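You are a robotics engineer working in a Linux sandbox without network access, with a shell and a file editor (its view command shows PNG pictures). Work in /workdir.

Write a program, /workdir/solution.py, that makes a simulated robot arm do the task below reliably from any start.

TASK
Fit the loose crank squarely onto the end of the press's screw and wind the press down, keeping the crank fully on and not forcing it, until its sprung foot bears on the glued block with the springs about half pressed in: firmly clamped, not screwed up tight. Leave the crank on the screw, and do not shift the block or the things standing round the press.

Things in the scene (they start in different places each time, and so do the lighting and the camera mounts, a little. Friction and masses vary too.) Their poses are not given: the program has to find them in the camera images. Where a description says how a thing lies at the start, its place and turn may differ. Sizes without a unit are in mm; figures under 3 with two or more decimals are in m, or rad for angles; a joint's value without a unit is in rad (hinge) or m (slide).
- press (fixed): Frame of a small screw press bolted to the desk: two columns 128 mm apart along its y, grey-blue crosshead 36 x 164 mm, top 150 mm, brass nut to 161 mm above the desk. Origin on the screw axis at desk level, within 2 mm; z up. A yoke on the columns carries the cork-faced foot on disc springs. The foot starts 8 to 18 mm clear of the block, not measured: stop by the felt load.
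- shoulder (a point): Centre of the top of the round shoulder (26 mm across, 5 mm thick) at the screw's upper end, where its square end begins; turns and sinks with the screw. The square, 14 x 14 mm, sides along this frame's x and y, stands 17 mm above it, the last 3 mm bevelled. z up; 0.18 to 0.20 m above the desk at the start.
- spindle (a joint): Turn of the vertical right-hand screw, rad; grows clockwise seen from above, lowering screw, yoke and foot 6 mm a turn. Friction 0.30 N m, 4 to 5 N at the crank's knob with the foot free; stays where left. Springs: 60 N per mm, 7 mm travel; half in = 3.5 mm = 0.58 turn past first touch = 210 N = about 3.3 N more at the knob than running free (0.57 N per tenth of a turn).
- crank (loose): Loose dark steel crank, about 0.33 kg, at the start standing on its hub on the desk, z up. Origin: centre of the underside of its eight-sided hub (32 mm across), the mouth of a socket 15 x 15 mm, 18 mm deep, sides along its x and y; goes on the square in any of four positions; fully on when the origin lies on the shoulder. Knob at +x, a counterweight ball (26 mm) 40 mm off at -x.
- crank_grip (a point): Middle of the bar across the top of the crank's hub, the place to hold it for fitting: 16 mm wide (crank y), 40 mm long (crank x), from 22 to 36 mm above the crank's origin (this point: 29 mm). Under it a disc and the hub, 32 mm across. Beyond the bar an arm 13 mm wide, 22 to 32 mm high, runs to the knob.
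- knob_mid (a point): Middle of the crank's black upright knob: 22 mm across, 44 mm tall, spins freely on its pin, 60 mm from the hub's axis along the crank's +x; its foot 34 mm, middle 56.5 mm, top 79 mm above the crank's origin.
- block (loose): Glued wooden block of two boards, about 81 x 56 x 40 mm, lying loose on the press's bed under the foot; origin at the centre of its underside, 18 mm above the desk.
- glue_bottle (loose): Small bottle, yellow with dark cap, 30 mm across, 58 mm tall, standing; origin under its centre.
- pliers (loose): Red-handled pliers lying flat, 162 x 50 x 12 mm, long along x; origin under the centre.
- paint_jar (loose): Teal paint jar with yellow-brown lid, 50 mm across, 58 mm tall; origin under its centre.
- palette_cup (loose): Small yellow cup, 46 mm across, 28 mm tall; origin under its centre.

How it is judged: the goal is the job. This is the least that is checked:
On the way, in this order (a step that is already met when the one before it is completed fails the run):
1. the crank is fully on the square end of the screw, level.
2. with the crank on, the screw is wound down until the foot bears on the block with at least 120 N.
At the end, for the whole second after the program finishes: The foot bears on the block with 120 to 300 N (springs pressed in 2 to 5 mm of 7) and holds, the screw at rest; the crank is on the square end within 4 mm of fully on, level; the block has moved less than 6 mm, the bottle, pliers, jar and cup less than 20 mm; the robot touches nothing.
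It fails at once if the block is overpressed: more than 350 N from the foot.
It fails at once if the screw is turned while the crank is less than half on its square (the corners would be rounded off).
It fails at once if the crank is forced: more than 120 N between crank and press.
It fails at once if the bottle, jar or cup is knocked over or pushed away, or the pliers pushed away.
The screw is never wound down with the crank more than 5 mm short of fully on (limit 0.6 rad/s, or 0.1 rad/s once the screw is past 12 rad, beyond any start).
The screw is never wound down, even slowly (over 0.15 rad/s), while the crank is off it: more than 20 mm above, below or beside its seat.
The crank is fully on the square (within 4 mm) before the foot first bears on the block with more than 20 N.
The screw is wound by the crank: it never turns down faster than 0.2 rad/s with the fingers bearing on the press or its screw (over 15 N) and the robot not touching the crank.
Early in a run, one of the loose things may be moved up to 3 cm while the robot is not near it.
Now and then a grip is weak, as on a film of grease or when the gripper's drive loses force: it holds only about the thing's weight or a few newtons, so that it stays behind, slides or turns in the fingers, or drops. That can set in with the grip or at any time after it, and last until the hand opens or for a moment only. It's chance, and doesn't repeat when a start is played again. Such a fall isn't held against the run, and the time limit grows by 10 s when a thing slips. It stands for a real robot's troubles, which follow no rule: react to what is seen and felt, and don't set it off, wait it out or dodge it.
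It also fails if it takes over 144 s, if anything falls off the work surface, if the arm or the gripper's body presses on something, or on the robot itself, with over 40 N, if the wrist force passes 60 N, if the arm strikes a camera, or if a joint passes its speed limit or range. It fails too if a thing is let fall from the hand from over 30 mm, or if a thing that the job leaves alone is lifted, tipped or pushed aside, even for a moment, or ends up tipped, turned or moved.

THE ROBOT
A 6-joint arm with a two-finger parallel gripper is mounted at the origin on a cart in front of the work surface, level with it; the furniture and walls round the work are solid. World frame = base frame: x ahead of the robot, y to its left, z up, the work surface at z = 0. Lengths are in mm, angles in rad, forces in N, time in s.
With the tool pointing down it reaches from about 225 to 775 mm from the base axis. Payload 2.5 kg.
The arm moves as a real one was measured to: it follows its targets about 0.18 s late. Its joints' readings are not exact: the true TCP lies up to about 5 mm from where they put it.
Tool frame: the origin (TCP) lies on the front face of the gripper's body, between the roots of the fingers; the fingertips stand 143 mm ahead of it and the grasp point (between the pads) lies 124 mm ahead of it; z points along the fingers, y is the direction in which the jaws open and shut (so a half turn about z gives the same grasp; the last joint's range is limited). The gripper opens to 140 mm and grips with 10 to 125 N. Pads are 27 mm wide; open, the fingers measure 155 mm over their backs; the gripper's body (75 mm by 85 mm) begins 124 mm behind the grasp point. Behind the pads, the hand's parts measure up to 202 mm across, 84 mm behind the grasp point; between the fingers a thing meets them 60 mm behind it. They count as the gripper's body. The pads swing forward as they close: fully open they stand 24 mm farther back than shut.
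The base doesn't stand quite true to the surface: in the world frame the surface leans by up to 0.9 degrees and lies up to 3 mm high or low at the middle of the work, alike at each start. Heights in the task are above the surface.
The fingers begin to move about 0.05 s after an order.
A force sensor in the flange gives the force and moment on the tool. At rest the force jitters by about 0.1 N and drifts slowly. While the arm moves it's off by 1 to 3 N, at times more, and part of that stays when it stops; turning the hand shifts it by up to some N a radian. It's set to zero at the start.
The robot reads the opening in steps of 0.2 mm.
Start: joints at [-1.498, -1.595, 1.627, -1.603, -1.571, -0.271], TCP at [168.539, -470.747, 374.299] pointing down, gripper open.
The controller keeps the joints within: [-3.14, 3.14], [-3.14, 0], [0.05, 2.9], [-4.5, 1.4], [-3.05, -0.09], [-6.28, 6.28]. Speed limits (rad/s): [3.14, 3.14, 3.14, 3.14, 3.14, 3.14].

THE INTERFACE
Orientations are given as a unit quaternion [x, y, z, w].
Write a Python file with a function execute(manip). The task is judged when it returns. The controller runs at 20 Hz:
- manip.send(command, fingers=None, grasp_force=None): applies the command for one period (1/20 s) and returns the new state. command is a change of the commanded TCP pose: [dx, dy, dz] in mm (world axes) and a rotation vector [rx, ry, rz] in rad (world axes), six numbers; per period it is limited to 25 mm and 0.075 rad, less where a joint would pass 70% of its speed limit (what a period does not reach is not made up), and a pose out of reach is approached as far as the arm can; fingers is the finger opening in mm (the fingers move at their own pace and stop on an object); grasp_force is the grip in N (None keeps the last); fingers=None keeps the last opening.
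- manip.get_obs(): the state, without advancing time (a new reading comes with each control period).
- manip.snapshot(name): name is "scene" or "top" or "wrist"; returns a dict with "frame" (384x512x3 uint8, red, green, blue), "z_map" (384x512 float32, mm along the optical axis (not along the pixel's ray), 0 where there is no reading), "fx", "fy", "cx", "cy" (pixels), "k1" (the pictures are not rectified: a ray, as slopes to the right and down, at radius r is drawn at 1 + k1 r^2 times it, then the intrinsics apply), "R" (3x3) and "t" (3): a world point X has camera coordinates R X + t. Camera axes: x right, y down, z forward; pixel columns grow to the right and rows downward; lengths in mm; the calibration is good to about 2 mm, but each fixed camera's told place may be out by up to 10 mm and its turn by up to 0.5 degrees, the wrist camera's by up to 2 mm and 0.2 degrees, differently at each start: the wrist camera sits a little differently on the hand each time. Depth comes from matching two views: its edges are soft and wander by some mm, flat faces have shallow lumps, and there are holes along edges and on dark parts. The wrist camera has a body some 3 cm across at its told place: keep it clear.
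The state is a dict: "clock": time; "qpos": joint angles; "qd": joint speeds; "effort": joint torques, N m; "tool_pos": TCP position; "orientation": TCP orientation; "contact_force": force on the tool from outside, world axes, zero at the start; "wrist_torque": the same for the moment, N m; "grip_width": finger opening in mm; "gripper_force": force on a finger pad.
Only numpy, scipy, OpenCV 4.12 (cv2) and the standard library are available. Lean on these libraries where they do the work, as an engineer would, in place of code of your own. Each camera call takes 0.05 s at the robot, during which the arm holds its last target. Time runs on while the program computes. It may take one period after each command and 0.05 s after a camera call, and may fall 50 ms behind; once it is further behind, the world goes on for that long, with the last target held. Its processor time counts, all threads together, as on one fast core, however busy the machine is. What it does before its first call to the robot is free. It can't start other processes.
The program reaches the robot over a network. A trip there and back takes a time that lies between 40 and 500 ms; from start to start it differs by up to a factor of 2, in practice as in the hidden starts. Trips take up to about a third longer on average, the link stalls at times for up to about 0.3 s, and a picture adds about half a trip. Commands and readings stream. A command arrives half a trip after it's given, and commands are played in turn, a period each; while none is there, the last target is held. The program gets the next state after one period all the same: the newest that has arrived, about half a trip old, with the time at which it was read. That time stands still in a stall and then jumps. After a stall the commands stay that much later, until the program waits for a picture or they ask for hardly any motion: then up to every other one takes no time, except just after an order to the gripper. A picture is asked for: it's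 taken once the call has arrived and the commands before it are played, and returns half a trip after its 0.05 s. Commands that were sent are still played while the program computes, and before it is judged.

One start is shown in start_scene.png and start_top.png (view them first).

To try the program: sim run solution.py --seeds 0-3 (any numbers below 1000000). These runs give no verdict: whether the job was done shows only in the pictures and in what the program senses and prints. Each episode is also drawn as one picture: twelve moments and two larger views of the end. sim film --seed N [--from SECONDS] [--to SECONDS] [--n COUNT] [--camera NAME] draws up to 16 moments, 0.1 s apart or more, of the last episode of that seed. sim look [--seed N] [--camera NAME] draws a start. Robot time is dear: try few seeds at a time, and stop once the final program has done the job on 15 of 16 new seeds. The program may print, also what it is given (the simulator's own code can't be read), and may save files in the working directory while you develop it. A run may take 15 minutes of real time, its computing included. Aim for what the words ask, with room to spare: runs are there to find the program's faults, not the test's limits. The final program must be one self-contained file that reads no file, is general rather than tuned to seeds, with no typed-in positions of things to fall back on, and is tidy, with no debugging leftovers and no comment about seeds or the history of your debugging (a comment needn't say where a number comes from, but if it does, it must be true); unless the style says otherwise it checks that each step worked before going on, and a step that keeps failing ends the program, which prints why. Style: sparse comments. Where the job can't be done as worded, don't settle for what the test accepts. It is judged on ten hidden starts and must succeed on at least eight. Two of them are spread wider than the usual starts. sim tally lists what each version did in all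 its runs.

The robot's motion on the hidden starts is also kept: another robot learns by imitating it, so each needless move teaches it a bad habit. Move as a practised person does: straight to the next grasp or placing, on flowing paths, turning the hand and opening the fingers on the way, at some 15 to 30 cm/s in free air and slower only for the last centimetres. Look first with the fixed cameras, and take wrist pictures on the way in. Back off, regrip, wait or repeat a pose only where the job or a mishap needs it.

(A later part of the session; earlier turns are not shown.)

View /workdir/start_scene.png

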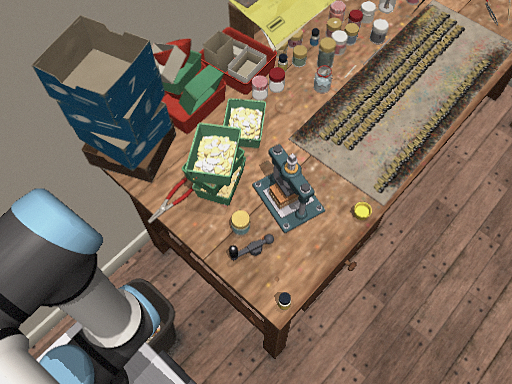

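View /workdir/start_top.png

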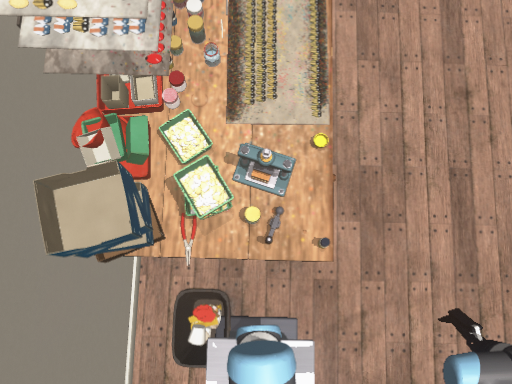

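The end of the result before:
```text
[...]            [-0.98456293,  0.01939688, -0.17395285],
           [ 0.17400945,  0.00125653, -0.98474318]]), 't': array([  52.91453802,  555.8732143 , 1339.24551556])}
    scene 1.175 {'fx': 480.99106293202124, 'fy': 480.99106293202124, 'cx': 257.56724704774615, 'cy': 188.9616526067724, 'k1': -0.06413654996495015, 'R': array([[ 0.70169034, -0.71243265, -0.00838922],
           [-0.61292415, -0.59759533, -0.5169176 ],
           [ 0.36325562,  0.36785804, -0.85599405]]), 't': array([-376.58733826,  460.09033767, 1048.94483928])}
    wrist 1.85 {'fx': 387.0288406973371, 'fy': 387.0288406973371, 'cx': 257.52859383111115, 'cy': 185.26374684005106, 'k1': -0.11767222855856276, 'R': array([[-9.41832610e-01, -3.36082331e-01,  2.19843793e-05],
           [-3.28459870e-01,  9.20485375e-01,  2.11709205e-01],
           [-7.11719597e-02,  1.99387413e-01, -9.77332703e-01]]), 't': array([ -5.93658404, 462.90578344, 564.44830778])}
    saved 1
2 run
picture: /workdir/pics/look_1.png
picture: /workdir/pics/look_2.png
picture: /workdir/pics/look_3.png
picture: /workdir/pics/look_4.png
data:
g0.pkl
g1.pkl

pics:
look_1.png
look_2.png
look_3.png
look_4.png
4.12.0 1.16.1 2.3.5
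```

```bash
cd /workdir; cat > v.py <<'E'
import pickle,cv2,numpy as np
ims=[cv2.imread(f'pics/look_{i}.png') for i in range(1,5)]
print([i.shape for i in ims])
cv2.imwrite('pics/a.png',np.vstack([np.hstack(ims[:2]),np.hstack(ims[2:])]))
d=pickle.load(open('data/g0.pkl','rb'))
out=[]
for n,(x,y) in (('top',(200,120)),('scene',(200,130))):
    s=d[n]; f=s['frame'][y:y+150,x:x+150,::-1]; z=s['z_map'][y:y+150,x:x+150]
    v,u=np.mgrid[y:y+150,x:x+150]
    a=(u-s['cx'])/s['fx'];b=(v-s['cy'])/s['fy']
    P=(np.stack([a*z,b*z,z],-1)-s['t'])@s['R']
    h=cv2.applyColorMap(np.clip((P[...,2]+20)*255/220,0,255).astype(np.uint8),cv2.COLORMAP_TURBO);h[z==0]=0
    out.append(np.hstack([cv2.resize(f,None,fx=4,fy=4,interpolation=cv2.INTER_CUBIC),cv2.resize(h,None,fx=4,fy=4,interpolation=cv2.INTER_NEAREST)]))
cv2.imwrite('pics/b.png',np.vstack(out))
cv2.imwrite('pics/c.png',d['wrist']['frame'][...,::-1])
from scipy.spatial.transform import Rotation as Ro
o=d['obs'];Rt=Ro.from_quat(o['orientation']).as_matrix();s=d['wrist']
print(Rt, Rt.T@s['R'].T, Rt.T@(-s['R'].T@s['t']-o['tool_pos']))
for n in('top','scene'): print(-d[n]['R'].T@d[n]['t'])
E
python3 v.py
```

View /workdir/pics/a.png

View /workdir/pics/b.png

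View /workdir/pics/c.png

```text
[(384, 512, 3), (384, 512, 3), (384, 512, 3), (384, 512, 3)]
[[ 3.37063685e-01 -9.41481849e-01 -3.39752743e-06]
 [-9.41481849e-01 -3.37063685e-01 -3.92959016e-06]
 [ 2.55445470e-06  4.52323254e-06 -1.00000000e+00]] [[-1.04197477e-03 -9.77331612e-01 -2.11711677e-01]
 [ 9.99999457e-01 -1.02204899e-03 -2.03547636e-04]
 [-1.74461667e-05 -2.11711774e-01  9.77332146e-01]] [ 71.8970781    6.52710198 -79.35571777]
[ 320.43365754   49.57883898 1423.45307144]
[ 147.31338958 -398.76734695 1133.6464007 ]
```

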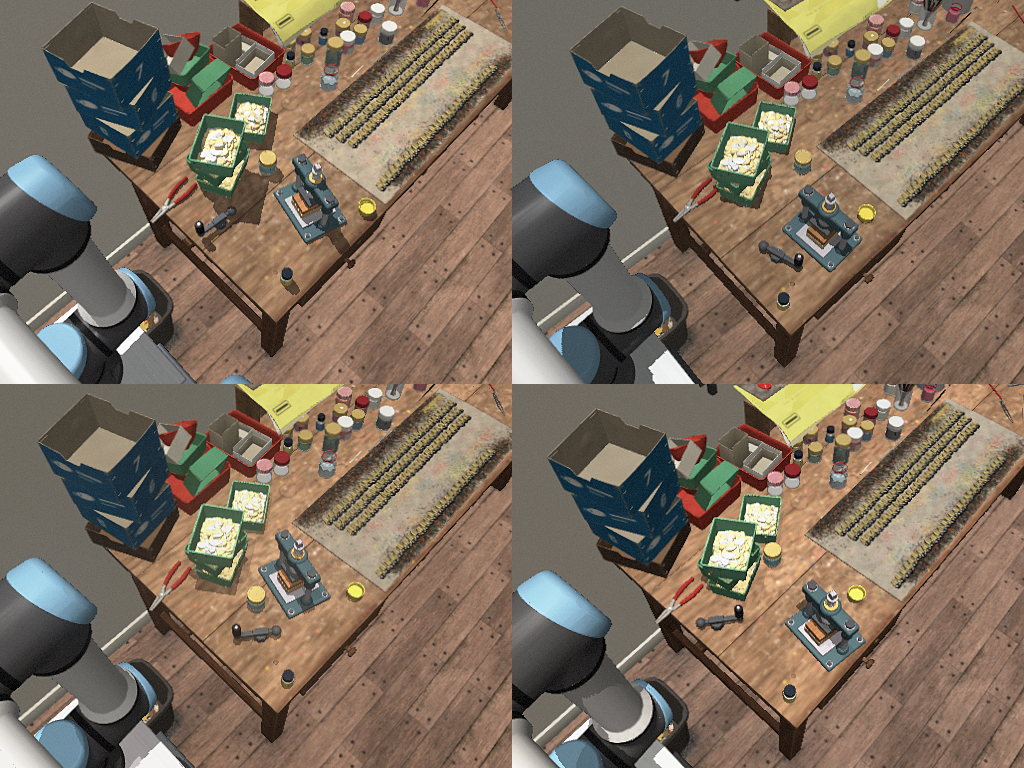

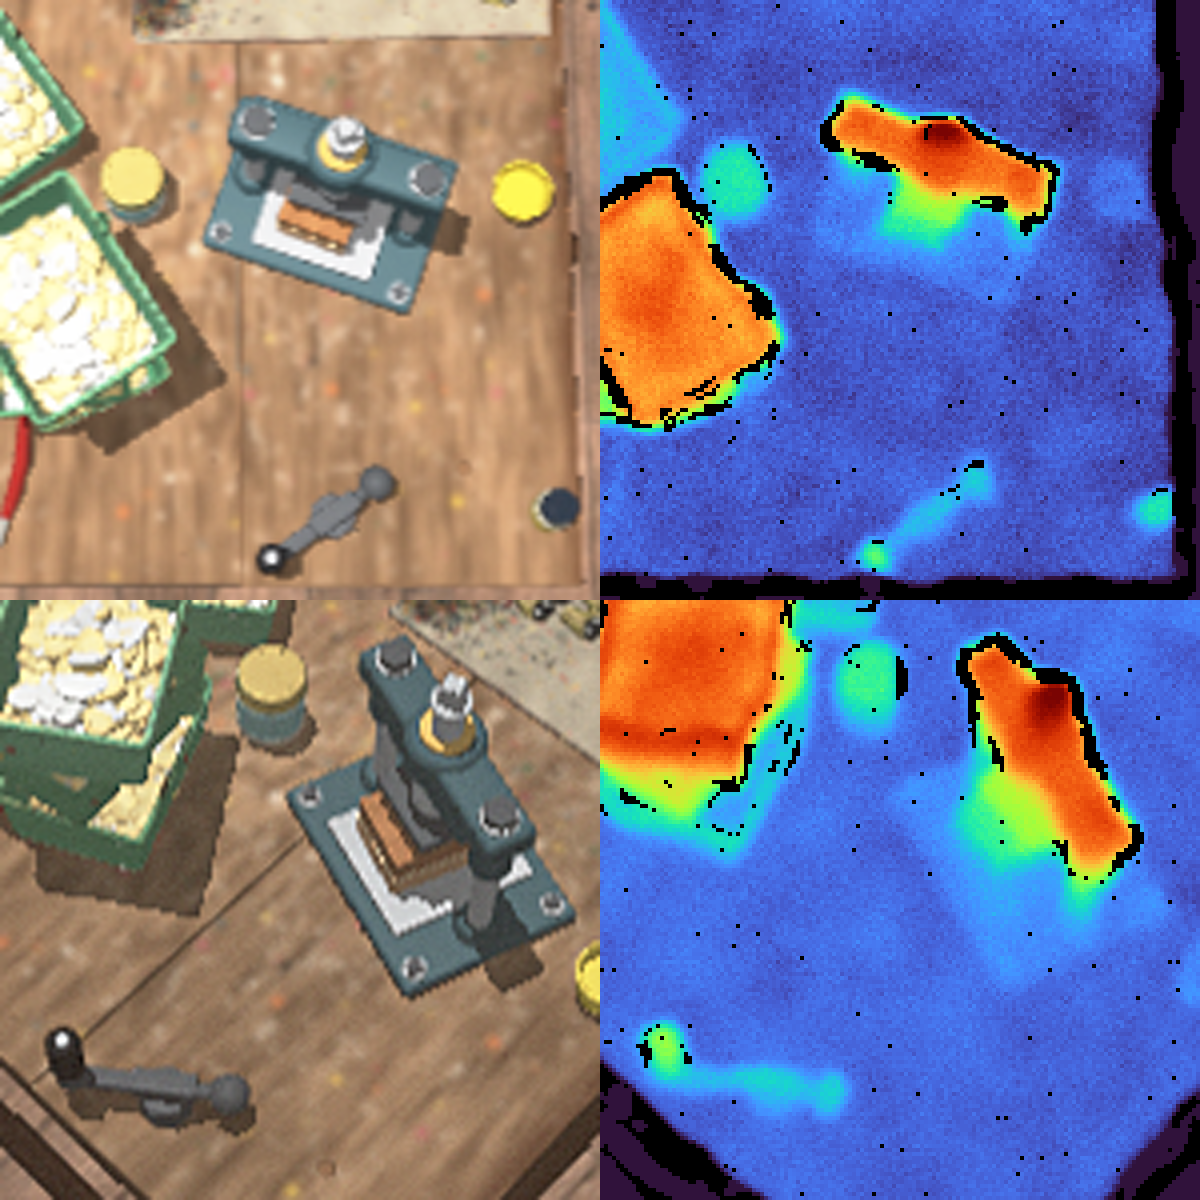

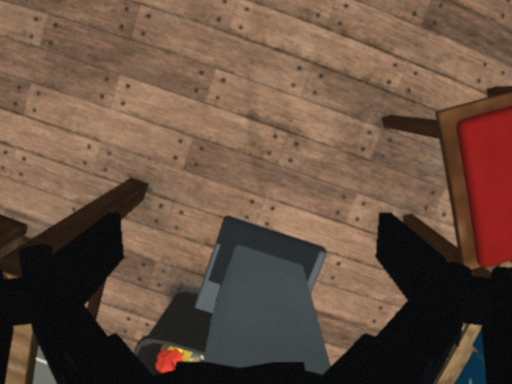

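```bash
cd /workdir; cat > rough.py <<'E'
import numpy as np, cv2
from scipy.spatial.transform import Rotation as Rot
class View:
    def __init__(s,d):
        s.rgb=d['frame'];s.z=d['z_map'];s.R=np.array(d['R']);s.t=np.array(d['t']);s.k1=d['k1']
        s.f=np.array([d['fx'],d['fy']]);s.c=np.array([d['cx'],d['cy']]);s.eye=-s.R.T@s.t
    def project(s,P):
        q=P@s.R.T+s.t;m=q[...,:2]/q[...,2:]
        return m*(1+s.k1*(m*m).sum(-1,keepdims=True))*s.f+s.c
    def rays(s,uv):
        d=(uv-s.c)/s.f;m=d
        for _ in range(4): m=d/(1+s.k1*(m*m).sum(-1,keepdims=True))
        return np.concatenate([m,np.ones_like(m[...,:1])],-1)@s.R
    def cloud(s):
        v,u=np.mgrid[:384,:512]
        return s.eye+s.rays(np.stack([u,v],-1).astype(float))*s.z[...,None]
E
cat > v2.py <<'E'
from rough import *
import pickle
out=[]
for g in (0,1):
  d=pickle.load(open(f'data/g{g}.pkl','rb'))
  row=[]
  for n in('top','scene'):
    V=View(d[n]);P=V.cloud();ok=V.z>0
    p=P[ok];c=V.rgb[ok]
    m=(p[:,0]>250)&(p[:,0]<800)&(abs(p[:,1])<300)&(p[:,2]>-30);p=p[m];c=c[m]
    q=p[abs(p[:,2])<15]
    for _ in range(4):
        A=np.c_[q[:,:2]-[500,0],np.ones(len(q))];w=np.linalg.lstsq(A,q[:,2],rcond=None)[0];r=q[:,2]-A@w;q=q[abs(r)<2*r.std()]
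    print(n,w,r.std())
    o=np.argsort(p[:,2]);p=p[o];c=c[o]
    im=np.zeros((138,150,3),np.uint8);H=np.zeros((138,150))
    i=((800-p[:,0])/4).astype(int);j=((300-p[:,1])/4).astype(int)
    im[i,j]=c[:,::-1];H[i,j]=p[:,2]
    h=cv2.applyColorMap(np.clip((H+20)*255/240,0,255).astype(np.uint8),cv2.COLORMAP_TURBO)
    row+=[cv2.resize(x,None,fx=3,fy=3,interpolation=0) for x in(im,h)]
  out.append(np.hstack(row))
cv2.imwrite('pics/a.png',np.vstack(out))
d=pickle.load(open(f'data/g0.pkl','rb'));V=View(d['top']);P=V.cloud()
np.set_printoptions(linewidth=250,precision=0,suppress=True)
print(P[234:266:1,260:302:1,2].astype(int))
print(V.rgb[248,278:290],V.rgb[155,272:300:3],V.rgb[160,294:305],V.rgb[153,266:280])
E
python3 v2.py
```

View /workdir/pics/a.png

```text
top [-0.001943    0.00858986  1.69122943] 3.4275303945475115
scene [-1.58735336e-03  1.39733404e-02  7.46622901e+00] 2.400262691087255
top [-4.03560266e-03  1.15061979e-02 -5.55066802e+00] 3.5204547004676345
scene [ 5.84014343e-04  1.42696178e-02 -5.89357223e+00] 2.8279190434821664
[[   4    6    4 ...    4   -1    0]
 [   9    8    5 ...    7    1    0]
 [   5    8    1 ...    5    0    0]
 ...
 [   0   -5   -6 ...    0   -4   -3]
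 [ -18  -16  -36 ...  -19  -13  -16]
 [1423 1423 1423 ... 1423 1423  -51]]
[[115 117 120]
 [119 122 125]
 [129 131 134]
 [130 132 135]
 [130 132 137]
 [131 132 137]
 [132 134 137]
 [130 134 138]
 [123 125 131]
 [110 111 116]
 [ 89  85  84]
 [101  82  67]] [[116 147 154]
 [110 142 149]
 [100 130 139]
 [252 235 158]
 [185 184 186]
 [156 155 157]
 [191 188 185]
 [ 75 101 108]
 [ 92 121 127]
 [150 134 115]] [[ 99 128 135]
 [106 138 146]
 [106 138 145]
 [106 137 146]
 [104 136 144]
 [104 136 144]
 [103 135 141]
 [103 135 142]
 [103 134 142]
 [104 134 141]
 [110 137 145]] [[112 117 119]
 [117 134 139]
 [113 144 153]
 [113 145 152]
 [111 143 151]
 [110 143 150]
 [111 142 150]
 [108 140 148]
 [108 140 148]
 [108 139 147]
 [106 138 146]
 [100 131 138]
 [ 89 119 126]
 [103 134 138]]
```

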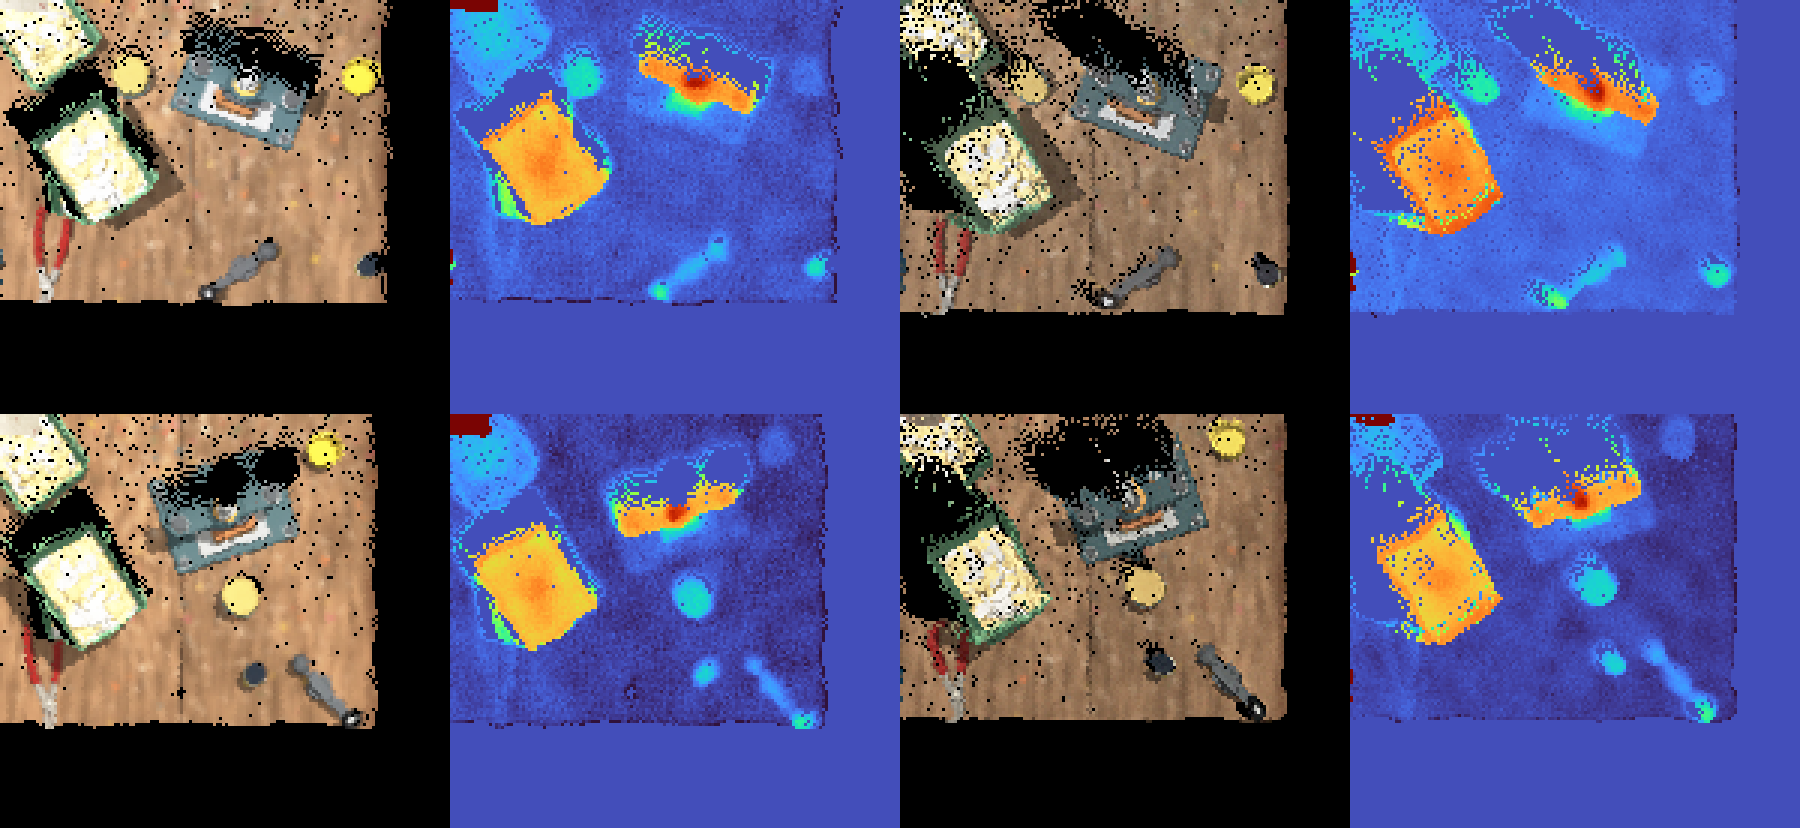

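```bash
cd /workdir; cat >> rough.py <<'E'

def desk_plane(P,ok):
    q=P[::3,::3][ok[::3,::3]]
    q=q[(q[:,0]>280)&(q[:,0]<800)&(abs(q[:,1])<300)&(abs(q[:,2])<22)]
    for _ in range(5):
        A=np.c_[q[:,:2],np.ones(len(q))];w=np.linalg.lstsq(A,q[:,2],rcond=None)[0];r=q[:,2]-A@w;q=q[abs(r)<2*r.std()]
    return w
X0,Y0,RES=200.,-380.,3.
def rectify(V,img,w,h):
    x,y=np.meshgrid(X0+RES*np.arange(220),Y0+RES*np.arange(254),indexing='ij')
    uv=V.project(np.stack([x,y,w[0]*x+w[1]*y+w[2]+h],-1)).astype(np.float32)
    return cv2.remap(img,uv,None,cv2.INTER_LINEAR)
def match(maps,tmpl,angles,half):
    x,y=np.meshgrid(*[RES*np.arange(-half,half+1)]*2,indexing='ij');best=(-9,)
    for a in angles:
        T=tmpl(x*np.cos(a)+y*np.sin(a),y*np.cos(a)-x*np.sin(a))
        s=sum(cv2.filter2D(m,-1,t.astype(np.float32),borderType=cv2.BORDER_CONSTANT) for m,t in zip(maps,T))
        i,j=np.unravel_index(s.argmax(),s.shape)
        if s[i,j]>best[0]: best=(s[i,j],X0+RES*i,Y0+RES*j,a)
    return best
def contrast(a,b): b=b&~a; return a/a.sum()-b/b.sum()
def rough(V):
    P=V.cloud();ok=V.z>0;w=desk_plane(P,ok)
    H=P[...,2]-P[...,:2]@w[:2]-w[2]
    r,g,b=np.moveaxis(V.rgb.astype(float),-1,0)
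    head=((abs(H-153)<22)&(b>0.9*r)&(b>.9*g)|(H>150)&(H<225)).astype(np.float32)*((H>131)&(H<225))
    high=((H>120)&ok).astype(np.float32)
    teal=((b>1.12*r)&(b>.93*g)&(abs(H-150)<25)).astype(np.float32)
    def tp(x,y):
        a=(abs(x)<18)&(abs(y)<82)
        return contrast(a,(abs(x)<50)&(abs(y)<110)),a/a.sum()
    press=match([rectify(V,m,w,150) for m in(high,teal)],tp,np.radians(np.arange(-90,90,6)),38)
    grey=((abs(r-b)<.14*g+6)&(abs(g-b)<.12*g+6)&(~ok|(H>8)&(H<100))).astype(np.float32)
    tall=((H>45)&(H<100)).astype(np.float32)
    def tc(x,y):
        d=np.minimum.reduce([np.hypot(x,y)-15,np.hypot(x+40,y)-13,np.hypot(x-60,y)-11,np.hypot(x-np.clip(x,-40,60),y)-7])
        k=np.hypot(x-60,y)<11;bl=np.hypot(x-np.clip(x,-40,20),y)<10
        return contrast(d<0,d<14),.4*contrast(k,bl)
    crank=match([rectify(V,grey,w,32),rectify(V,tall,w,65)],tc,np.radians(np.arange(0,360,8)),30)
    return w,press,crank
E
cat > v3.py <<'E'
from rough import *
import pickle,time
for g in (0,1):
  d=pickle.load(open(f'data/g{g}.pkl','rb'))
  for n in('top','scene'):
    t=time.process_time();r=rough(View(d[n]));print(np.round(r[0],3),np.round(r[1],2),np.round(r[2],2),time.process_time()-t)
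E
python3 v3.py
cat > explore.py <<'E'
import sys; sys.path.insert(0,'/workdir')
import numpy as np, pickle, os
exec(open('/workdir/rough.py').read())
from scipy.interpolate import BSpline
def down(a): return Rot.from_euler('z',a)*Rot.from_euler('x',np.pi)
def wrap(a): return (a+np.pi)%(2*np.pi)-np.pi
def execute(m):
    L={'pics':[],'log':[]}
    o=m.get_obs();S={'p':np.array(o['tool_pos']),'R':Rot.from_quat(o['orientation'])}
    x=S['R'].apply([1,0,0]);S['a']=np.arctan2(x[1],x[0])
    def step(p,a,f=None,g=None):
        R=down(a);o=m.send(np.r_[p-S['p'],(R*S['R'].inv()).as_rotvec()],f,g);S.update(p=np.array(p),R=R,a=a);L['log'].append((np.r_[p,a],o));return o
    def go(p,a,v=250,f=None):
        p0,a0=S['p'],S['a'];p=np.array(p,float);n=int(max(np.linalg.norm(p-p0)/v*1.5,abs(a-a0)/1.3*1.5,.4)*20)+1
        for s in np.arange(1,n+1)/n:
            s=s*s*(3-2*s);step(p0+(p-p0)*s,a0+(a-a0)*s,f)
    def hold(n,f=None,g=None):
        for _ in range(n):o=step(S['p'],S['a'],f,g)
        return o
    def pic(n='wrist'):
        d=m.snapshot(n);L['pics'].append((n,d,m.get_obs(),S['p'].copy(),S['a']));return View(d)
    w,press,crank=rough(pic('top'));print(w,press,crank)
    i=0
    while os.path.exists(f'/workdir/data/e{i}.pkl'): i+=1
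    a=crank[3]+(np.pi if i%2==0 else 0);a=S['a']+wrap(a-S['a']);e=np.array([np.cos(a),np.sin(a),0]);n=np.array([-e[1],e[0],0]);Z=np.array([0,0,1.])
    c=np.array([crank[1],crank[2],0.])
    go(c+Z*290-e*20,a,f=50);pic();hold(6);pic()
    go(c+Z*230,a);hold(6);pic()
    s=np.array([press[1],press[2],0.])
    go(c+Z*400,a)
    go(s+Z*400-e*60,a);hold(6);pic()
    go(s+Z*400-e*60+n*40,a);hold(6);pic()
    go(s+Z*380-e*40-n*30,a);hold(6,f=16);hold(10);pic()
    pickle.dump(L,open(f'/workdir/data/e{i}.pkl','wb'))
E
sim run explore.py --seeds 0
```

```text
[-1.000e-03  8.000e-03  2.179e+00] [ 1.32e+00  6.86e+02 -2.60e+01 -3.10e-01] [  1.06 443.   -26.     2.23] 0.4591896980000001
[-3.000e-03  1.500e-02  8.976e+00] [ 1.36e+00  6.68e+02 -3.80e+01 -3.10e-01] [  1.06 431.   -29.     2.23] 0.40941788199999984
[-0.005  0.011 -3.089] [1.38e+00 6.68e+02 1.00e+00 3.10e-01] [   1.06  434.   -125.      3.91] 0.4147243359999999
[ 0.     0.015 -6.103] [ 1.44e+00  6.80e+02 -1.40e+01  3.10e-01] [   1.07  446.   -137.      3.91] 0.40428083999999975
seed 0: ran (15.26 s, 0.42 s of it while the program computed)
  peaks (forces smoothed over 0.04 s; joint_speed as a share of its limit): {'wrist_N': 1.14, 'joint_speed': 0.21}
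  printed:
    [-1.15563120e-03  8.40740221e-03  2.17934364e+00] (np.float32(1.3246661), np.float64(686.0), np.float64(-26.0), np.float64(-0.3141592653589793)) (np.float32(1.0599962), np.float64(443.0), np.float64(-26.0), np.float64(2.234021442552742))
seed 0 drawn, picture: /workdir/pics/film_3_0.png
1 run
```

```bash
cd /workdir; cat > show.py <<'E'
import pickle,sys,cv2,numpy as np
from rough import *
L=pickle.load(open(sys.argv[1],'rb'));ims=[]
for n,d,o,p,a in L['pics']:
    if n!='wrist':continue
    V=View(d);P=V.cloud()
    h=cv2.applyColorMap(np.clip((P[...,2]+20)*255/280,0,255).astype(np.uint8),cv2.COLORMAP_TURBO);h[V.z==0]=0
    ims.append(np.vstack([d['frame'][...,::-1],h]));print(o['clock'],p,o['tool_pos'],V.eye)
while len(ims)%3: ims.append(ims[0]*0)
cv2.imwrite('pics/a.png',np.vstack([np.hstack(ims[i:i+3]) for i in range(0,len(ims),3)]))
E
python3 show.py data/e0.pkl
```

View /workdir/pics/a.png

```text
4.8417 [430.68677049 -10.23978493 290.        ] [430.49394742 -10.57384168 290.05050392] [466.88019946 -75.95860837 370.23387399]
5.7333 [430.68677049 -10.23978493 290.        ] [430.69035204 -10.23950336 290.0000488 ] [469.80894838 -70.91447677 369.35485394]
7.0417 [443. -26. 230.] [442.94525331 -25.93135853 230.23488095] [481.8528041  -86.34085413 310.61292717]
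10.525 [649.06031148  21.28064522 400.        ] [649.04361428  21.27725634 399.98914167] [687.6708429  -39.53124764 479.27112049]
11.8583 [680.58074162  45.90710423 400.        ] [680.54610154  45.8781184  399.99083231] [719.28690677 -15.10420164 479.27558248]
13.7833 [637.73321838 -12.94941412 380.        ] [637.73622411 -12.94627704 379.99917037] [676.85811561 -73.62017175 459.35575978]
```

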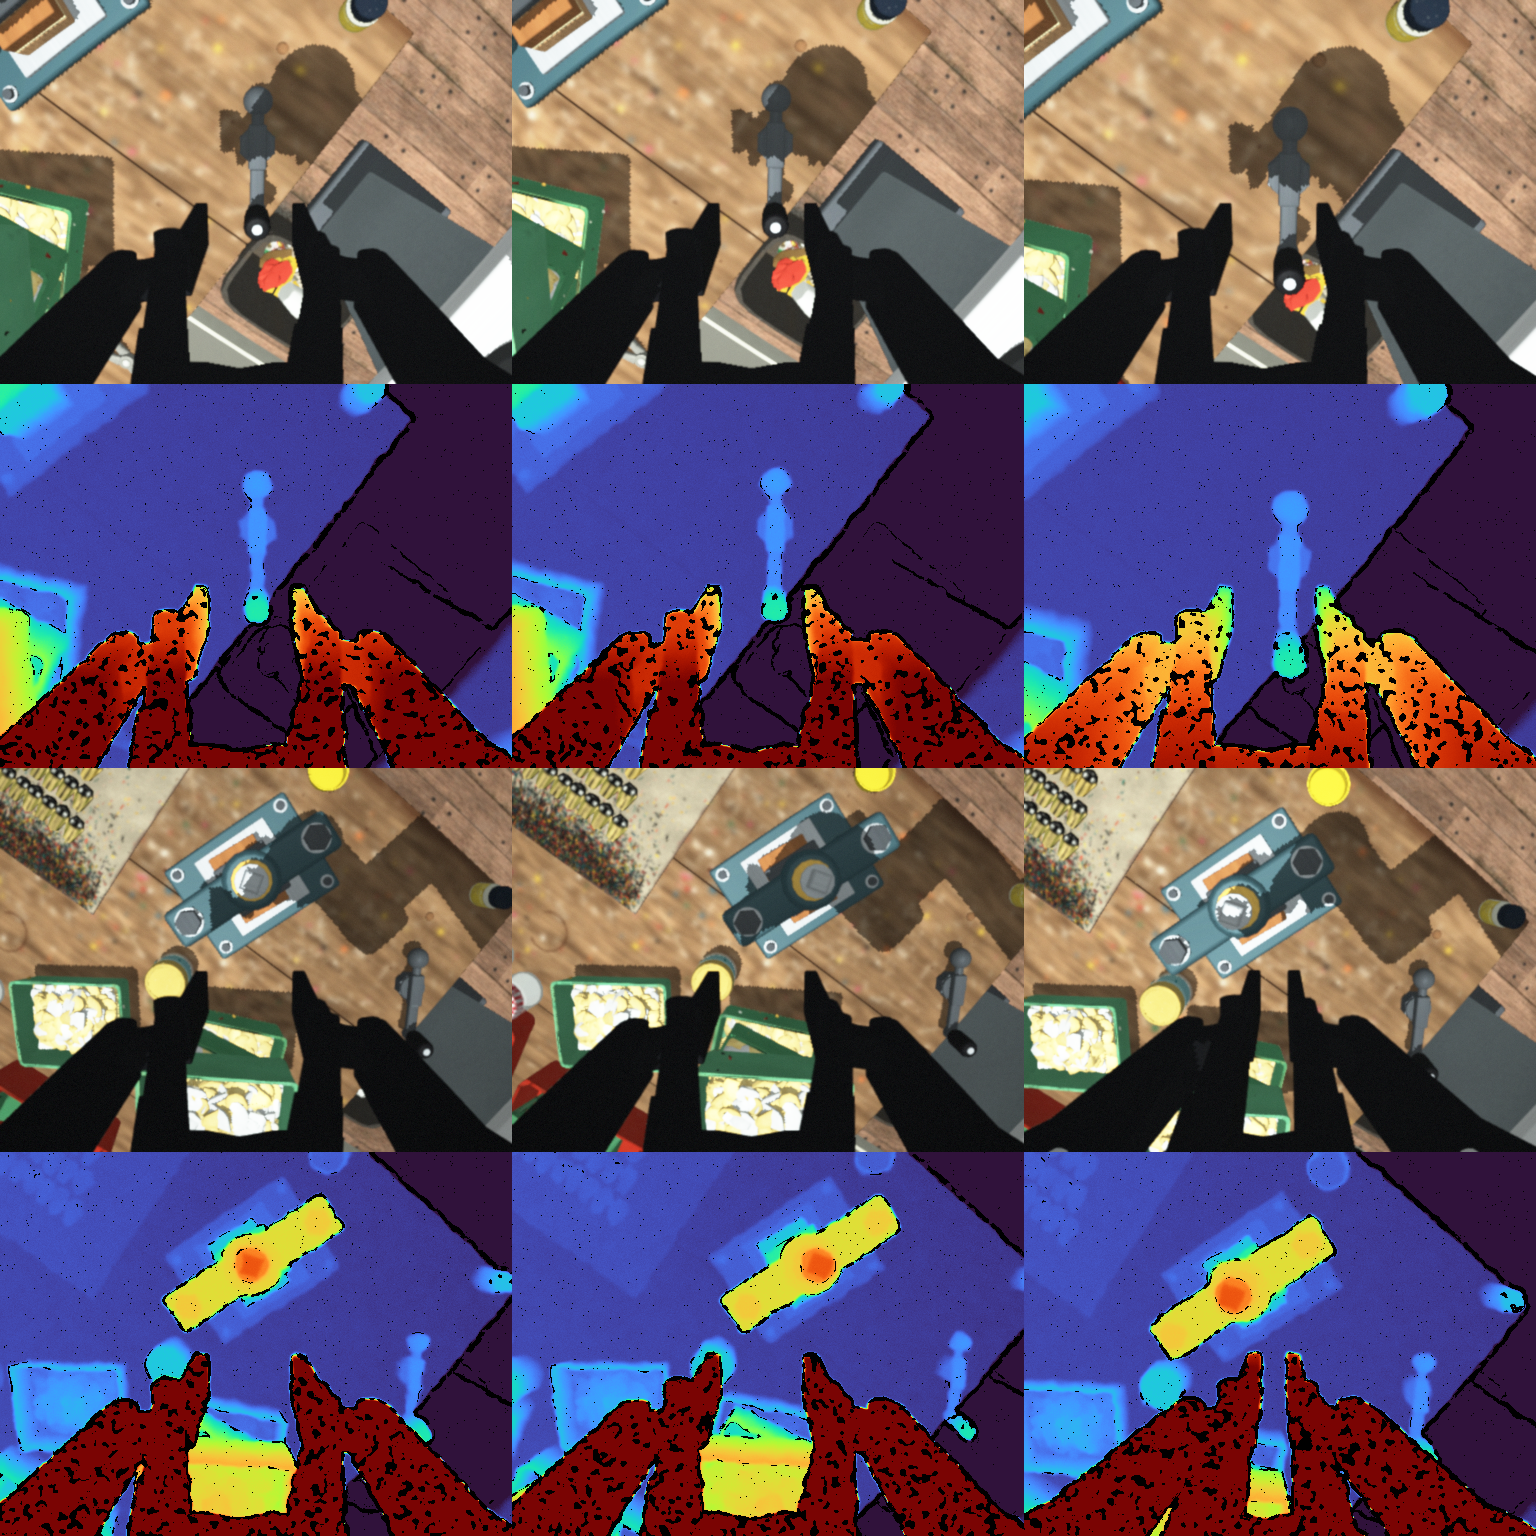

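```bash
cd /workdir; cat > v4.py <<'E'
import pickle,sys,cv2,numpy as np
from rough import *
L=pickle.load(open('data/e0.pkl','rb'));ims=[]
for k,(u,v) in zip((4,5,6),((252,112),(303,112),(212,140))):
    V=View(L['pics'][k][1]);P=V.cloud();s=np.s_[v-35:v+35,u-35:u+35]
    h=cv2.applyColorMap(np.clip((P[...,2]-140)*255/80,0,255).astype(np.uint8),cv2.COLORMAP_TURBO);h[V.z==0]=0
    ims.append(np.vstack([cv2.resize(V.rgb[s][...,::-1],None,fx=7,fy=7,interpolation=cv2.INTER_CUBIC),cv2.resize(h[s],None,fx=7,fy=7,interpolation=0)]))
    print(P[v,u-30:u+30:2,2].round().astype(int))
V=View(L['pics'][3][1]);P=V.cloud();s=np.s_[100:296,216:316]
h=cv2.applyColorMap(np.clip((P[...,2]+5)*255/90,0,255).astype(np.uint8),cv2.COLORMAP_TURBO);h[V.z==0]=0
ims.append(cv2.resize((255*(V.rgb[s][...,::-1]/255)**.6).astype(np.uint8),None,fx=5,fy=5,interpolation=cv2.INTER_CUBIC))
ims.append(cv2.resize(h[s],None,fx=5,fy=5,interpolation=0))
cv2.imwrite('pics/a.png',np.hstack(ims[:3]));cv2.imwrite('pics/b.png',np.hstack(ims[3:]))
print(P[100:296:3,266,2].round().astype(int));print(P[176,236:296:2,2].round().astype(int))
for c,o in L['log'][::4]: print(round(o['clock'],2),c.round(1),o['tool_pos'].round(1),o['contact_force'].round(2),o['wrist_torque'].round(3),o['grip_width'])
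E
python3 v4.py
```

View /workdir/pics/a.png

View /workdir/pics/b.png

```text
[149 151 154 154 154 161 175 187 190 191 197 205 207 207 207 207 207 205
 205 201 196 191 189 181 164 155 152 153 153 152]
[153 154 153 154 156 158 159 160 170 187 189 192 202 205 205 207 206 206
 208 207 206 206 207 203 193 479 156 151 149 146]
[150 154 154 156 169 187 192 199 205 207 207 207 207 206 208 207 208 204
 206 198 192 190 181 164 160 160 156 155 154 154]
[ -3  -2   8  31  35  35  37  39  37  38  38  37  35  31  32  30  30  31
  32  34  35  34  33  34  33  34  33  34  34  34  34  34  34  34  35  34
  30  30  31  29  30  30  31  31  29  30  30  30  31  38  46  53  61  66
  70  74  76  76  78  79 311  80  78  77  73 311]
[-3 -2 -2 -1  7 17 20 21 20 23 30 33 36 34 35 35 34 33 34 33 27 20 20 20
 17  6 -2 -2 -3 -2]
0.85 [ 168.7 -470.4  374.2   -1.2] [ 168.5 -470.7  374.3] [-0.01 -0.05  0.05] [-0.005 -0.016  0.004] 139.95
1.08 [ 173.  -463.   372.9   -1.2] [ 168.5 -470.7  374.3] [ 0.04 -0.11 -0.03] [ 0.005  0.008 -0.003] 139.95
1.27 [ 182.2 -446.7  369.9   -1.2] [ 168.5 -470.7  374.3] [ 0.1  -0.15  0.07] [ 0.001  0.004 -0.009] 139.95
1.52 [ 195.8 -422.9  365.5   -1.2] [ 170.2 -467.9  373.7] [-0.27  0.03 -0.24] [-0.03  0.04 -0.  ] 82.35
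1.71 [ 213.  -392.7  360.    -1.2] [ 174.6 -460.2  372.3] [-0.53 -0.48 -0.18] [-0.057  0.058 -0.015] 49.95
1.86 [ 232.9 -357.6  353.6   -1.1] [ 181.3 -448.5  370.2] [-0.13 -1.09 -0.25] [-0.044  0.037  0.003] 49.95
2.03 [ 255.  -318.8  346.5   -1.1] [ 192.4 -429.1  366.7] [ 0.03  0.09 -0.07] [-0.028  0.027  0.011] 49.95
2.31 [ 278.5 -277.5  338.9   -1.1] [ 215.7 -388.7  359.4] [-0.47  0.32  0.82] [-0.025 -0.002  0.006] 49.95
2.52 [ 302.6 -235.2  331.2   -1.1] [ 236.8 -351.8  352.6] [-1.37 -0.6  -0.26] [-0.028  0.034  0.002] 49.95
2.67 [ 326.7 -193.   323.5   -1. ] [ 254.4 -321.1  347. ] [-0.69  0.29 -0.46] [-0.003  0.045  0.01 ] 49.95
2.85 [ 349.9 -152.2  316.    -1. ] [ 274.9 -285.4  340.4] [-0.78 -1.27  0.36] [-0.015  0.048  0.011] 49.95
3.04 [ 371.5 -114.2  309.    -1. ] [ 297.9 -245.1  333. ] [-1.21  0.33  1.04] [ 0.036  0.019 -0.002] 49.95
3.32 [390.9 -80.2 302.8  -1. ] [ 330.7 -187.5  322.4] [-0.72 -1.38 -0.  ] [0.029 0.036 0.008] 49.95
3.45 [407.2 -51.5 297.6  -0.9] [ 346.1 -160.4  317.5] [-1.92  0.06  1.05] [ 0.018  0.043 -0.006] 49.95
3.64 [419.8 -29.4 293.5  -0.9] [ 367.  -123.5  310.7] [-2.22 -0.13 -1.65] [0.014 0.049 0.009] 49.95
3.92 [427.8 -15.3 290.9  -0.9] [391.4 -79.9 302.7] [-1.69  0.3  -0.94] [0.008 0.076 0.012] 49.95
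4.12 [430.7 -10.2 290.   -0.9] [405.3 -55.5 298.3] [-1.51 -1.41 -0.41] [0.003 0.045 0.003] 49.95
4.97 [430.7 -10.2 290.   -0.9] [430.6 -10.3 290. ] [-2.08 -0.12 -0.33] [0.018 0.074 0.012] 49.95
5.83 [432.2 -12.2 282.4  -0.9] [430.7 -10.2 290. ] [-2.23 -0.23 -0.47] [-0.005  0.067  0.017] 49.95
5.95 [439.8 -21.9 245.6  -0.9] [430.7 -10.2 290. ] [-2.14 -0.29 -0.42] [0.004 0.076 0.003] 49.95
6.18 [443.  -26.  230.   -0.9] [430.7 -10.3 290. ] [-2.31 -0.25 -0.17] [ 0.016  0.06  -0.006] 49.95
6.43 [443.  -26.  230.   -0.9] [434.6 -14.8 273. ] [-2.36  0.4   0.4 ] [0.062 0.063 0.017] 49.95
7.27 [443.  -26.  239.4  -0.9] [443. -26. 230.] [-2.35  0.64  0.08] [0.022 0.065 0.021] 49.95
7.46 [443.  -26.  274.1  -0.9] [443. -26. 230.] [-2.19  0.54  0.2 ] [0.026 0.062 0.016] 49.95
7.64 [443.  -26.  321.1  -0.9] [443.  -26.  230.3] [-1.8   0.64 -0.1 ] [0.036 0.06  0.014] 49.95
7.85 [443.  -26.  366.3  -0.9] [442.9 -26.  236.3] [-1.17  0.29 -1.08] [ 0.011  0.044 -0.001] 49.95
8.07 [443.  -26.  395.7  -0.9] [443.3 -26.1 268.3] [-1.55  1.36 -1.59] [0.032 0.043 0.02 ] 49.95
8.22 [446.5 -25.2 400.   -0.9] [443.6 -26.2 300.7] [-2.46  0.64  0.08] [0.008 0.072 0.008] 49.95
8.43 [470.9 -19.6 400.   -0.9] [443.7 -26.3 348.6] [-2.45 -0.69 -0.23] [0.009 0.054 0.016] 49.95
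8.65 [511.  -10.4 400.   -0.9] [443.4 -26.2 386.3] [-1.86 -1.11 -0.19] [0.025 0.053 0.004] 49.95
8.78 [ 5.579e+02  4.000e-01  4.000e+02 -9.000e-01] [443.7 -25.9 396.4] [-1.4   0.11 -0.11] [0.003 0.112 0.005] 49.95
9.07 [602.5  10.6 400.   -0.9] [466.  -20.9 400.2] [-3.44 -1.01  0.23] [-0.029  0.157  0.008] 49.95
9.24 [635.9  18.3 400.   -0.9] [497.1 -14.  400.5] [-2.42  0.31 -0.56] [-0.005  0.116  0.012] 49.95
9.45 [649.1  21.3 400.   -0.9] [543.4  -3.5 400.7] [-1.91  0.05  0.59] [ 0.006  0.07  -0.001] 49.95
9.67 [649.1  21.3 400.   -0.9] [592.2   7.7 400.6] [-1.77 -0.8   0.87] [0.02  0.024 0.014] 49.95
10.62 [653.   24.4 400.   -0.9] [649.1  21.3 400. ] [-2.03  0.05 -0.1 ] [0.028 0.074 0.01 ] 49.95
10.82 [672.4  39.5 400.   -0.9] [649.1  21.3 400. ] [-1.99  0.09 -0.22] [0.002 0.061 0.013] 49.95
11.03 [680.6  45.9 400.   -0.9] [649.8  21.9 400. ] [-2.43 -0.65 -0.27] [-0.035  0.126  0.013] 49.95
11.22 [680.6  45.9 400.   -0.9] [660.9  30.3 400.2] [-2.33 -0.07 -0.23] [-0.017  0.104  0.013] 49.95
11.99 [671.3  33.2 395.7  -0.9] [680.6  45.9 400. ] [-1.64  0.11 -0.17] [0.017 0.047 0.012] 49.95
12.17 [ 6.470e+02 -2.000e-01  3.843e+02 -9.000e-01] [680.6  45.9 400. ] [-1.78 -0.02 -0.29] [0.005 0.059 0.004] 49.95
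12.37 [637.7 -12.9 380.   -0.9] [680.5  45.7 400. ] [-1.47  0.23 -0.14] [0.033 0.045 0.003] 49.95
12.53 [637.7 -12.9 380.   -0.9] [675.7  39.1 397.6] [-1.29  2.21  0.02] [ 0.156 -0.029  0.002] 49.95
12.82 [637.7 -12.9 380.   -0.9] [ 6.474e+02 -4.000e-01  3.845e+02] [-2.54 -0.76 -0.57] [-0.097  0.128  0.02 ] 49.95
12.99 [637.7 -12.9 380.   -0.9] [639.4 -10.9 380.9] [-1.69 -0.4  -0.14] [-0.017  0.085  0.004] 16.65
```

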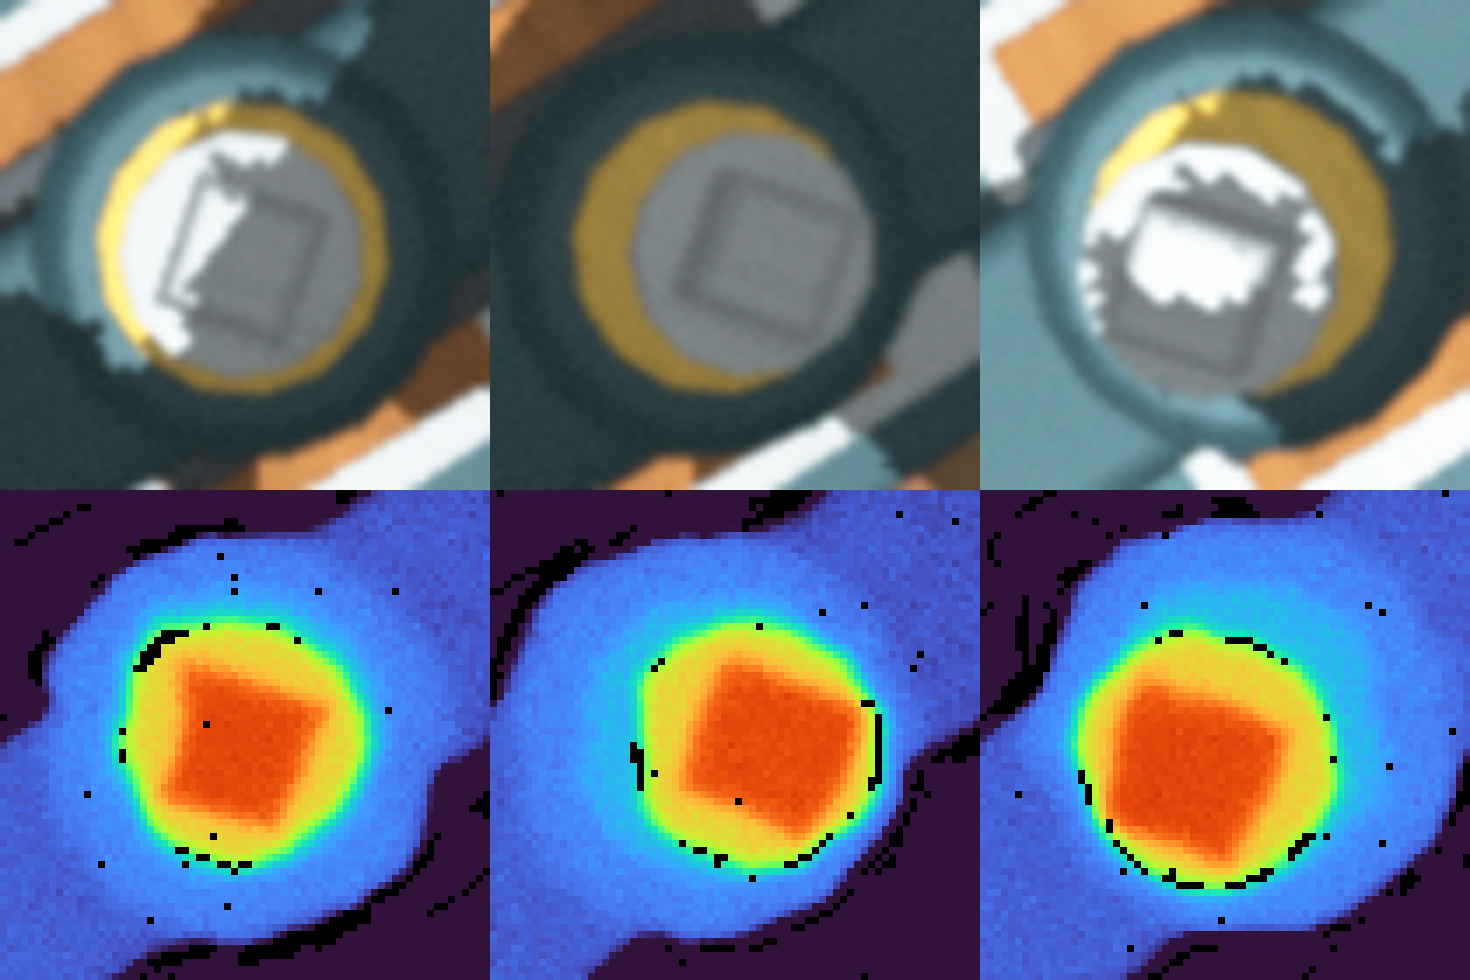

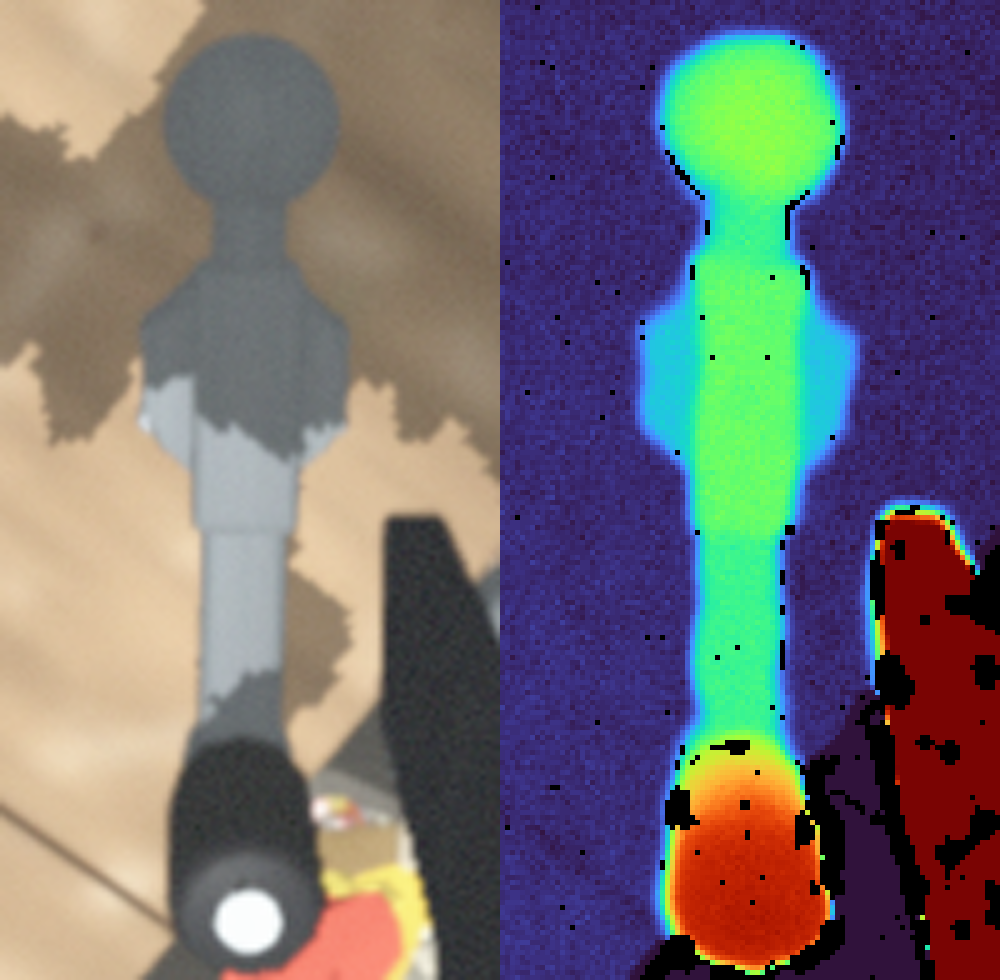

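```bash
cd /workdir; cat > per.py <<'E'
from rough import *
from scipy.optimize import least_squares
from scipy.ndimage import map_coordinates, gaussian_filter1d
def box(p,c,h):
    d=abs(p-c)-h
    return np.linalg.norm(np.maximum(d,0),axis=1)+np.minimum(d.max(1),0)
def cyl(p,x,r,z0,z1):
    d=np.c_[np.hypot(p[:,0]-x,p[:,1])-r,abs(p[:,2]-(z0+z1)/2)-(z1-z0)/2]
    return np.linalg.norm(np.maximum(d,0),axis=1)+np.minimum(d.max(1),0)
def crank_distance(p):
    return np.minimum.reduce([cyl(p,0,16.3,0,22),box(p,(0,0,29),(20,8,7)),box(p,(12,0,27),(52,6.5,5)),np.linalg.norm(p-(-40,0,27),axis=1)-13,cyl(p,60,11,34,79)])
def square_turn(V,base,guess,show=None):
    g=np.log(V.rgb.astype(np.float32).mean(2)+5)
    turns=guess+np.radians(np.arange(-20,20.1,.5))
    a=(turns[:,None]+np.arange(4)*np.pi/2)[...,None,None]
    r=np.arange(3,10.1,.25)[:,None];s=np.arange(-4.5,4.6,.75)
    x,y=r*np.cos(a)-s*np.sin(a),r*np.sin(a)+s*np.cos(a)
    uv=V.project(base+np.stack([x,y,0*x+15],-1))
    I=map_coordinates(g,[uv[...,1],uv[...,0]],order=1)
    d=(I[:,:,3:]-I[:,:,:-3])
    d=np.tanh(d/.08)
    sc=(d.mean(-1)**2).sum((1,2))
    sc2=-(d.var(-1)).sum((1,2))
    return turns,gaussian_filter1d(sc,2,mode='nearest'),gaussian_filter1d(sc2,2,mode='nearest')
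E
cat > v5.py <<'E'
from per import *
import pickle,time
np.set_printoptions(precision=2,suppress=True,linewidth=200)
L=pickle.load(open('data/e0.pkl','rb'))
for k in (1,2,3):
    V=View(L['pics'][k][1]);P=V.cloud();ok=V.z>0;w=desk_plane(P,ok);H=P[...,2]-P[...,:2]@w[:2]-w[2]
    p=P[ok&(H>12)&(H<88)&(np.hypot(P[...,0]-443,P[...,1]+26)<95)]
    t=time.time()
    f=lambda x:crank_distance(Rot.from_euler('z',x[3]/50).inv().apply(p-x[:3]))
    r=least_squares(f,[443,-26,0,2.23*50],loss='cauchy',f_scale=1.5)
    print(w*[1e3,1e3,1],len(p),r.x[:3],np.degrees(r.x[3]/50),np.median(abs(r.fun)),r.x[:2]@w[:2]+w[2],time.time()-t)
for k in (4,5,6):
    V=View(L['pics'][k][1]);P=V.cloud();ok=V.z>0;w=desk_plane(P,ok)
    p=P[ok&(P[...,2]>172)&(P[...,2]<222)&(np.hypot(P[...,0]-686,P[...,1]+26)<45)]
    top=np.percentile(p[:,2],85);q=p[p[:,2]>top-6];c=np.r_[np.median(q[:,:2],0),top-17]
    def f(x):
        q=Rot.from_euler('z',x[3]/10).inv().apply(p-x[:3])
        return np.minimum(cyl(q,0,13,-15,0),box(q,(0,0,0),(7,7,17)))
    z=((q[:,0]-c[0])+1j*(q[:,1]-c[1]))**4;a=np.angle(-z.sum())/4
    r=least_squares(f,np.r_[c,a*10],loss='cauchy',f_scale=1)
    t,s,s2=square_turn(V,r.x[:3],r.x[3]/10)
    print(w*[1e3,1e3,1],c,np.degrees(a),r.x[:3],np.degrees(r.x[3]/10),np.degrees(t[s.argmax()]),np.degrees(t[s2.argmax()]));print(s[::4])
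for g in (0,1):
    f=pickle.load(open(f'data/g{g}.pkl','rb'))['wrist']['frame'].max(2)<35
    print([np.argmax(f[190:,u])+190 for u in (112,116,384,388)],[ (np.nonzero(f[v,:200])[0].max(),np.nonzero(f[v,300:])[0].min()+300) for v in (225,235)])
E
python3 v5.py
```

```text
[ 5.3   9.35 -4.44] 3377 [442.95 -43.95  -2.49] 127.56547729668173 0.7346827651936607 -2.501445501838728 0.05369710922241211
[ 5.47  8.91 -4.49] 3407 [443.16 -44.12  -2.39] 126.80387497668583 0.7181924258376728 -2.459942149101466 0.03323864936828613
[ 5.08  9.19 -4.08] 5250 [442.59 -45.43  -2.2 ] 127.04475918859205 0.6687451256628263 -2.2464616363222794 0.055227041244506836
[ 5.62 10.59 -6.15] [686.49 -30.66 189.18] 24.01747695329302 [686.61 -29.97 189.37] 21.05494709350215 17.05494709350215 16.55494709350215
[13.28 14.14 15.49 17.19 19.17 21.15 22.69 23.78 24.25 23.85 22.85 21.1  18.91 16.92 15.1  13.34 11.72 10.62  9.8   9.18  8.88]
[ 5.32 10.79 -6.28] [686.76 -30.64 189.13] 17.297873716614706 [685.89 -30.91 189.23] 16.77792348439096 18.77792348439096 18.77792348439096
[11.8  12.36 13.19 14.2  15.43 16.82 18.32 19.84 21.25 22.45 23.12 23.34 23.06 22.24 20.99 19.4  17.81 16.28 14.8  13.47 12.55]
[ 5.43 10.35 -5.74] [685.95 -31.23 189.71] 15.064015074687159 [686.64 -29.53 189.75] 16.453307503848443 20.453307503848443 19.953307503848446
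[16.77 17.25 17.88 18.69 19.44 20.36 21.84 23.56 25.49 27.36 28.78 29.8  30.22 29.73 28.68 27.48 25.97 24.57 23.46 22.71 22.4 ]
[np.int64(212), np.int64(200), np.int64(214), np.int64(214)] [(np.int64(119), np.int64(379)), (np.int64(120), np.int64(378))]
Traceback (most recent call last):
  File "/workdir/v5.py", line 25, in <module>
    print([np.argmax(f[190:,u])+190 for u in (112,116,384,388)],[ (np.nonzero(f[v,:200])[0].max(),np.nonzero(f[v,300:])[0].min()+300) for v in (225,235)])
                                                                                                  ~~~~~~~~~~~~~~~~~~~~~~~~~~~~^^
ValueError: zero-size array to reduction operation minimum which has no identity
```

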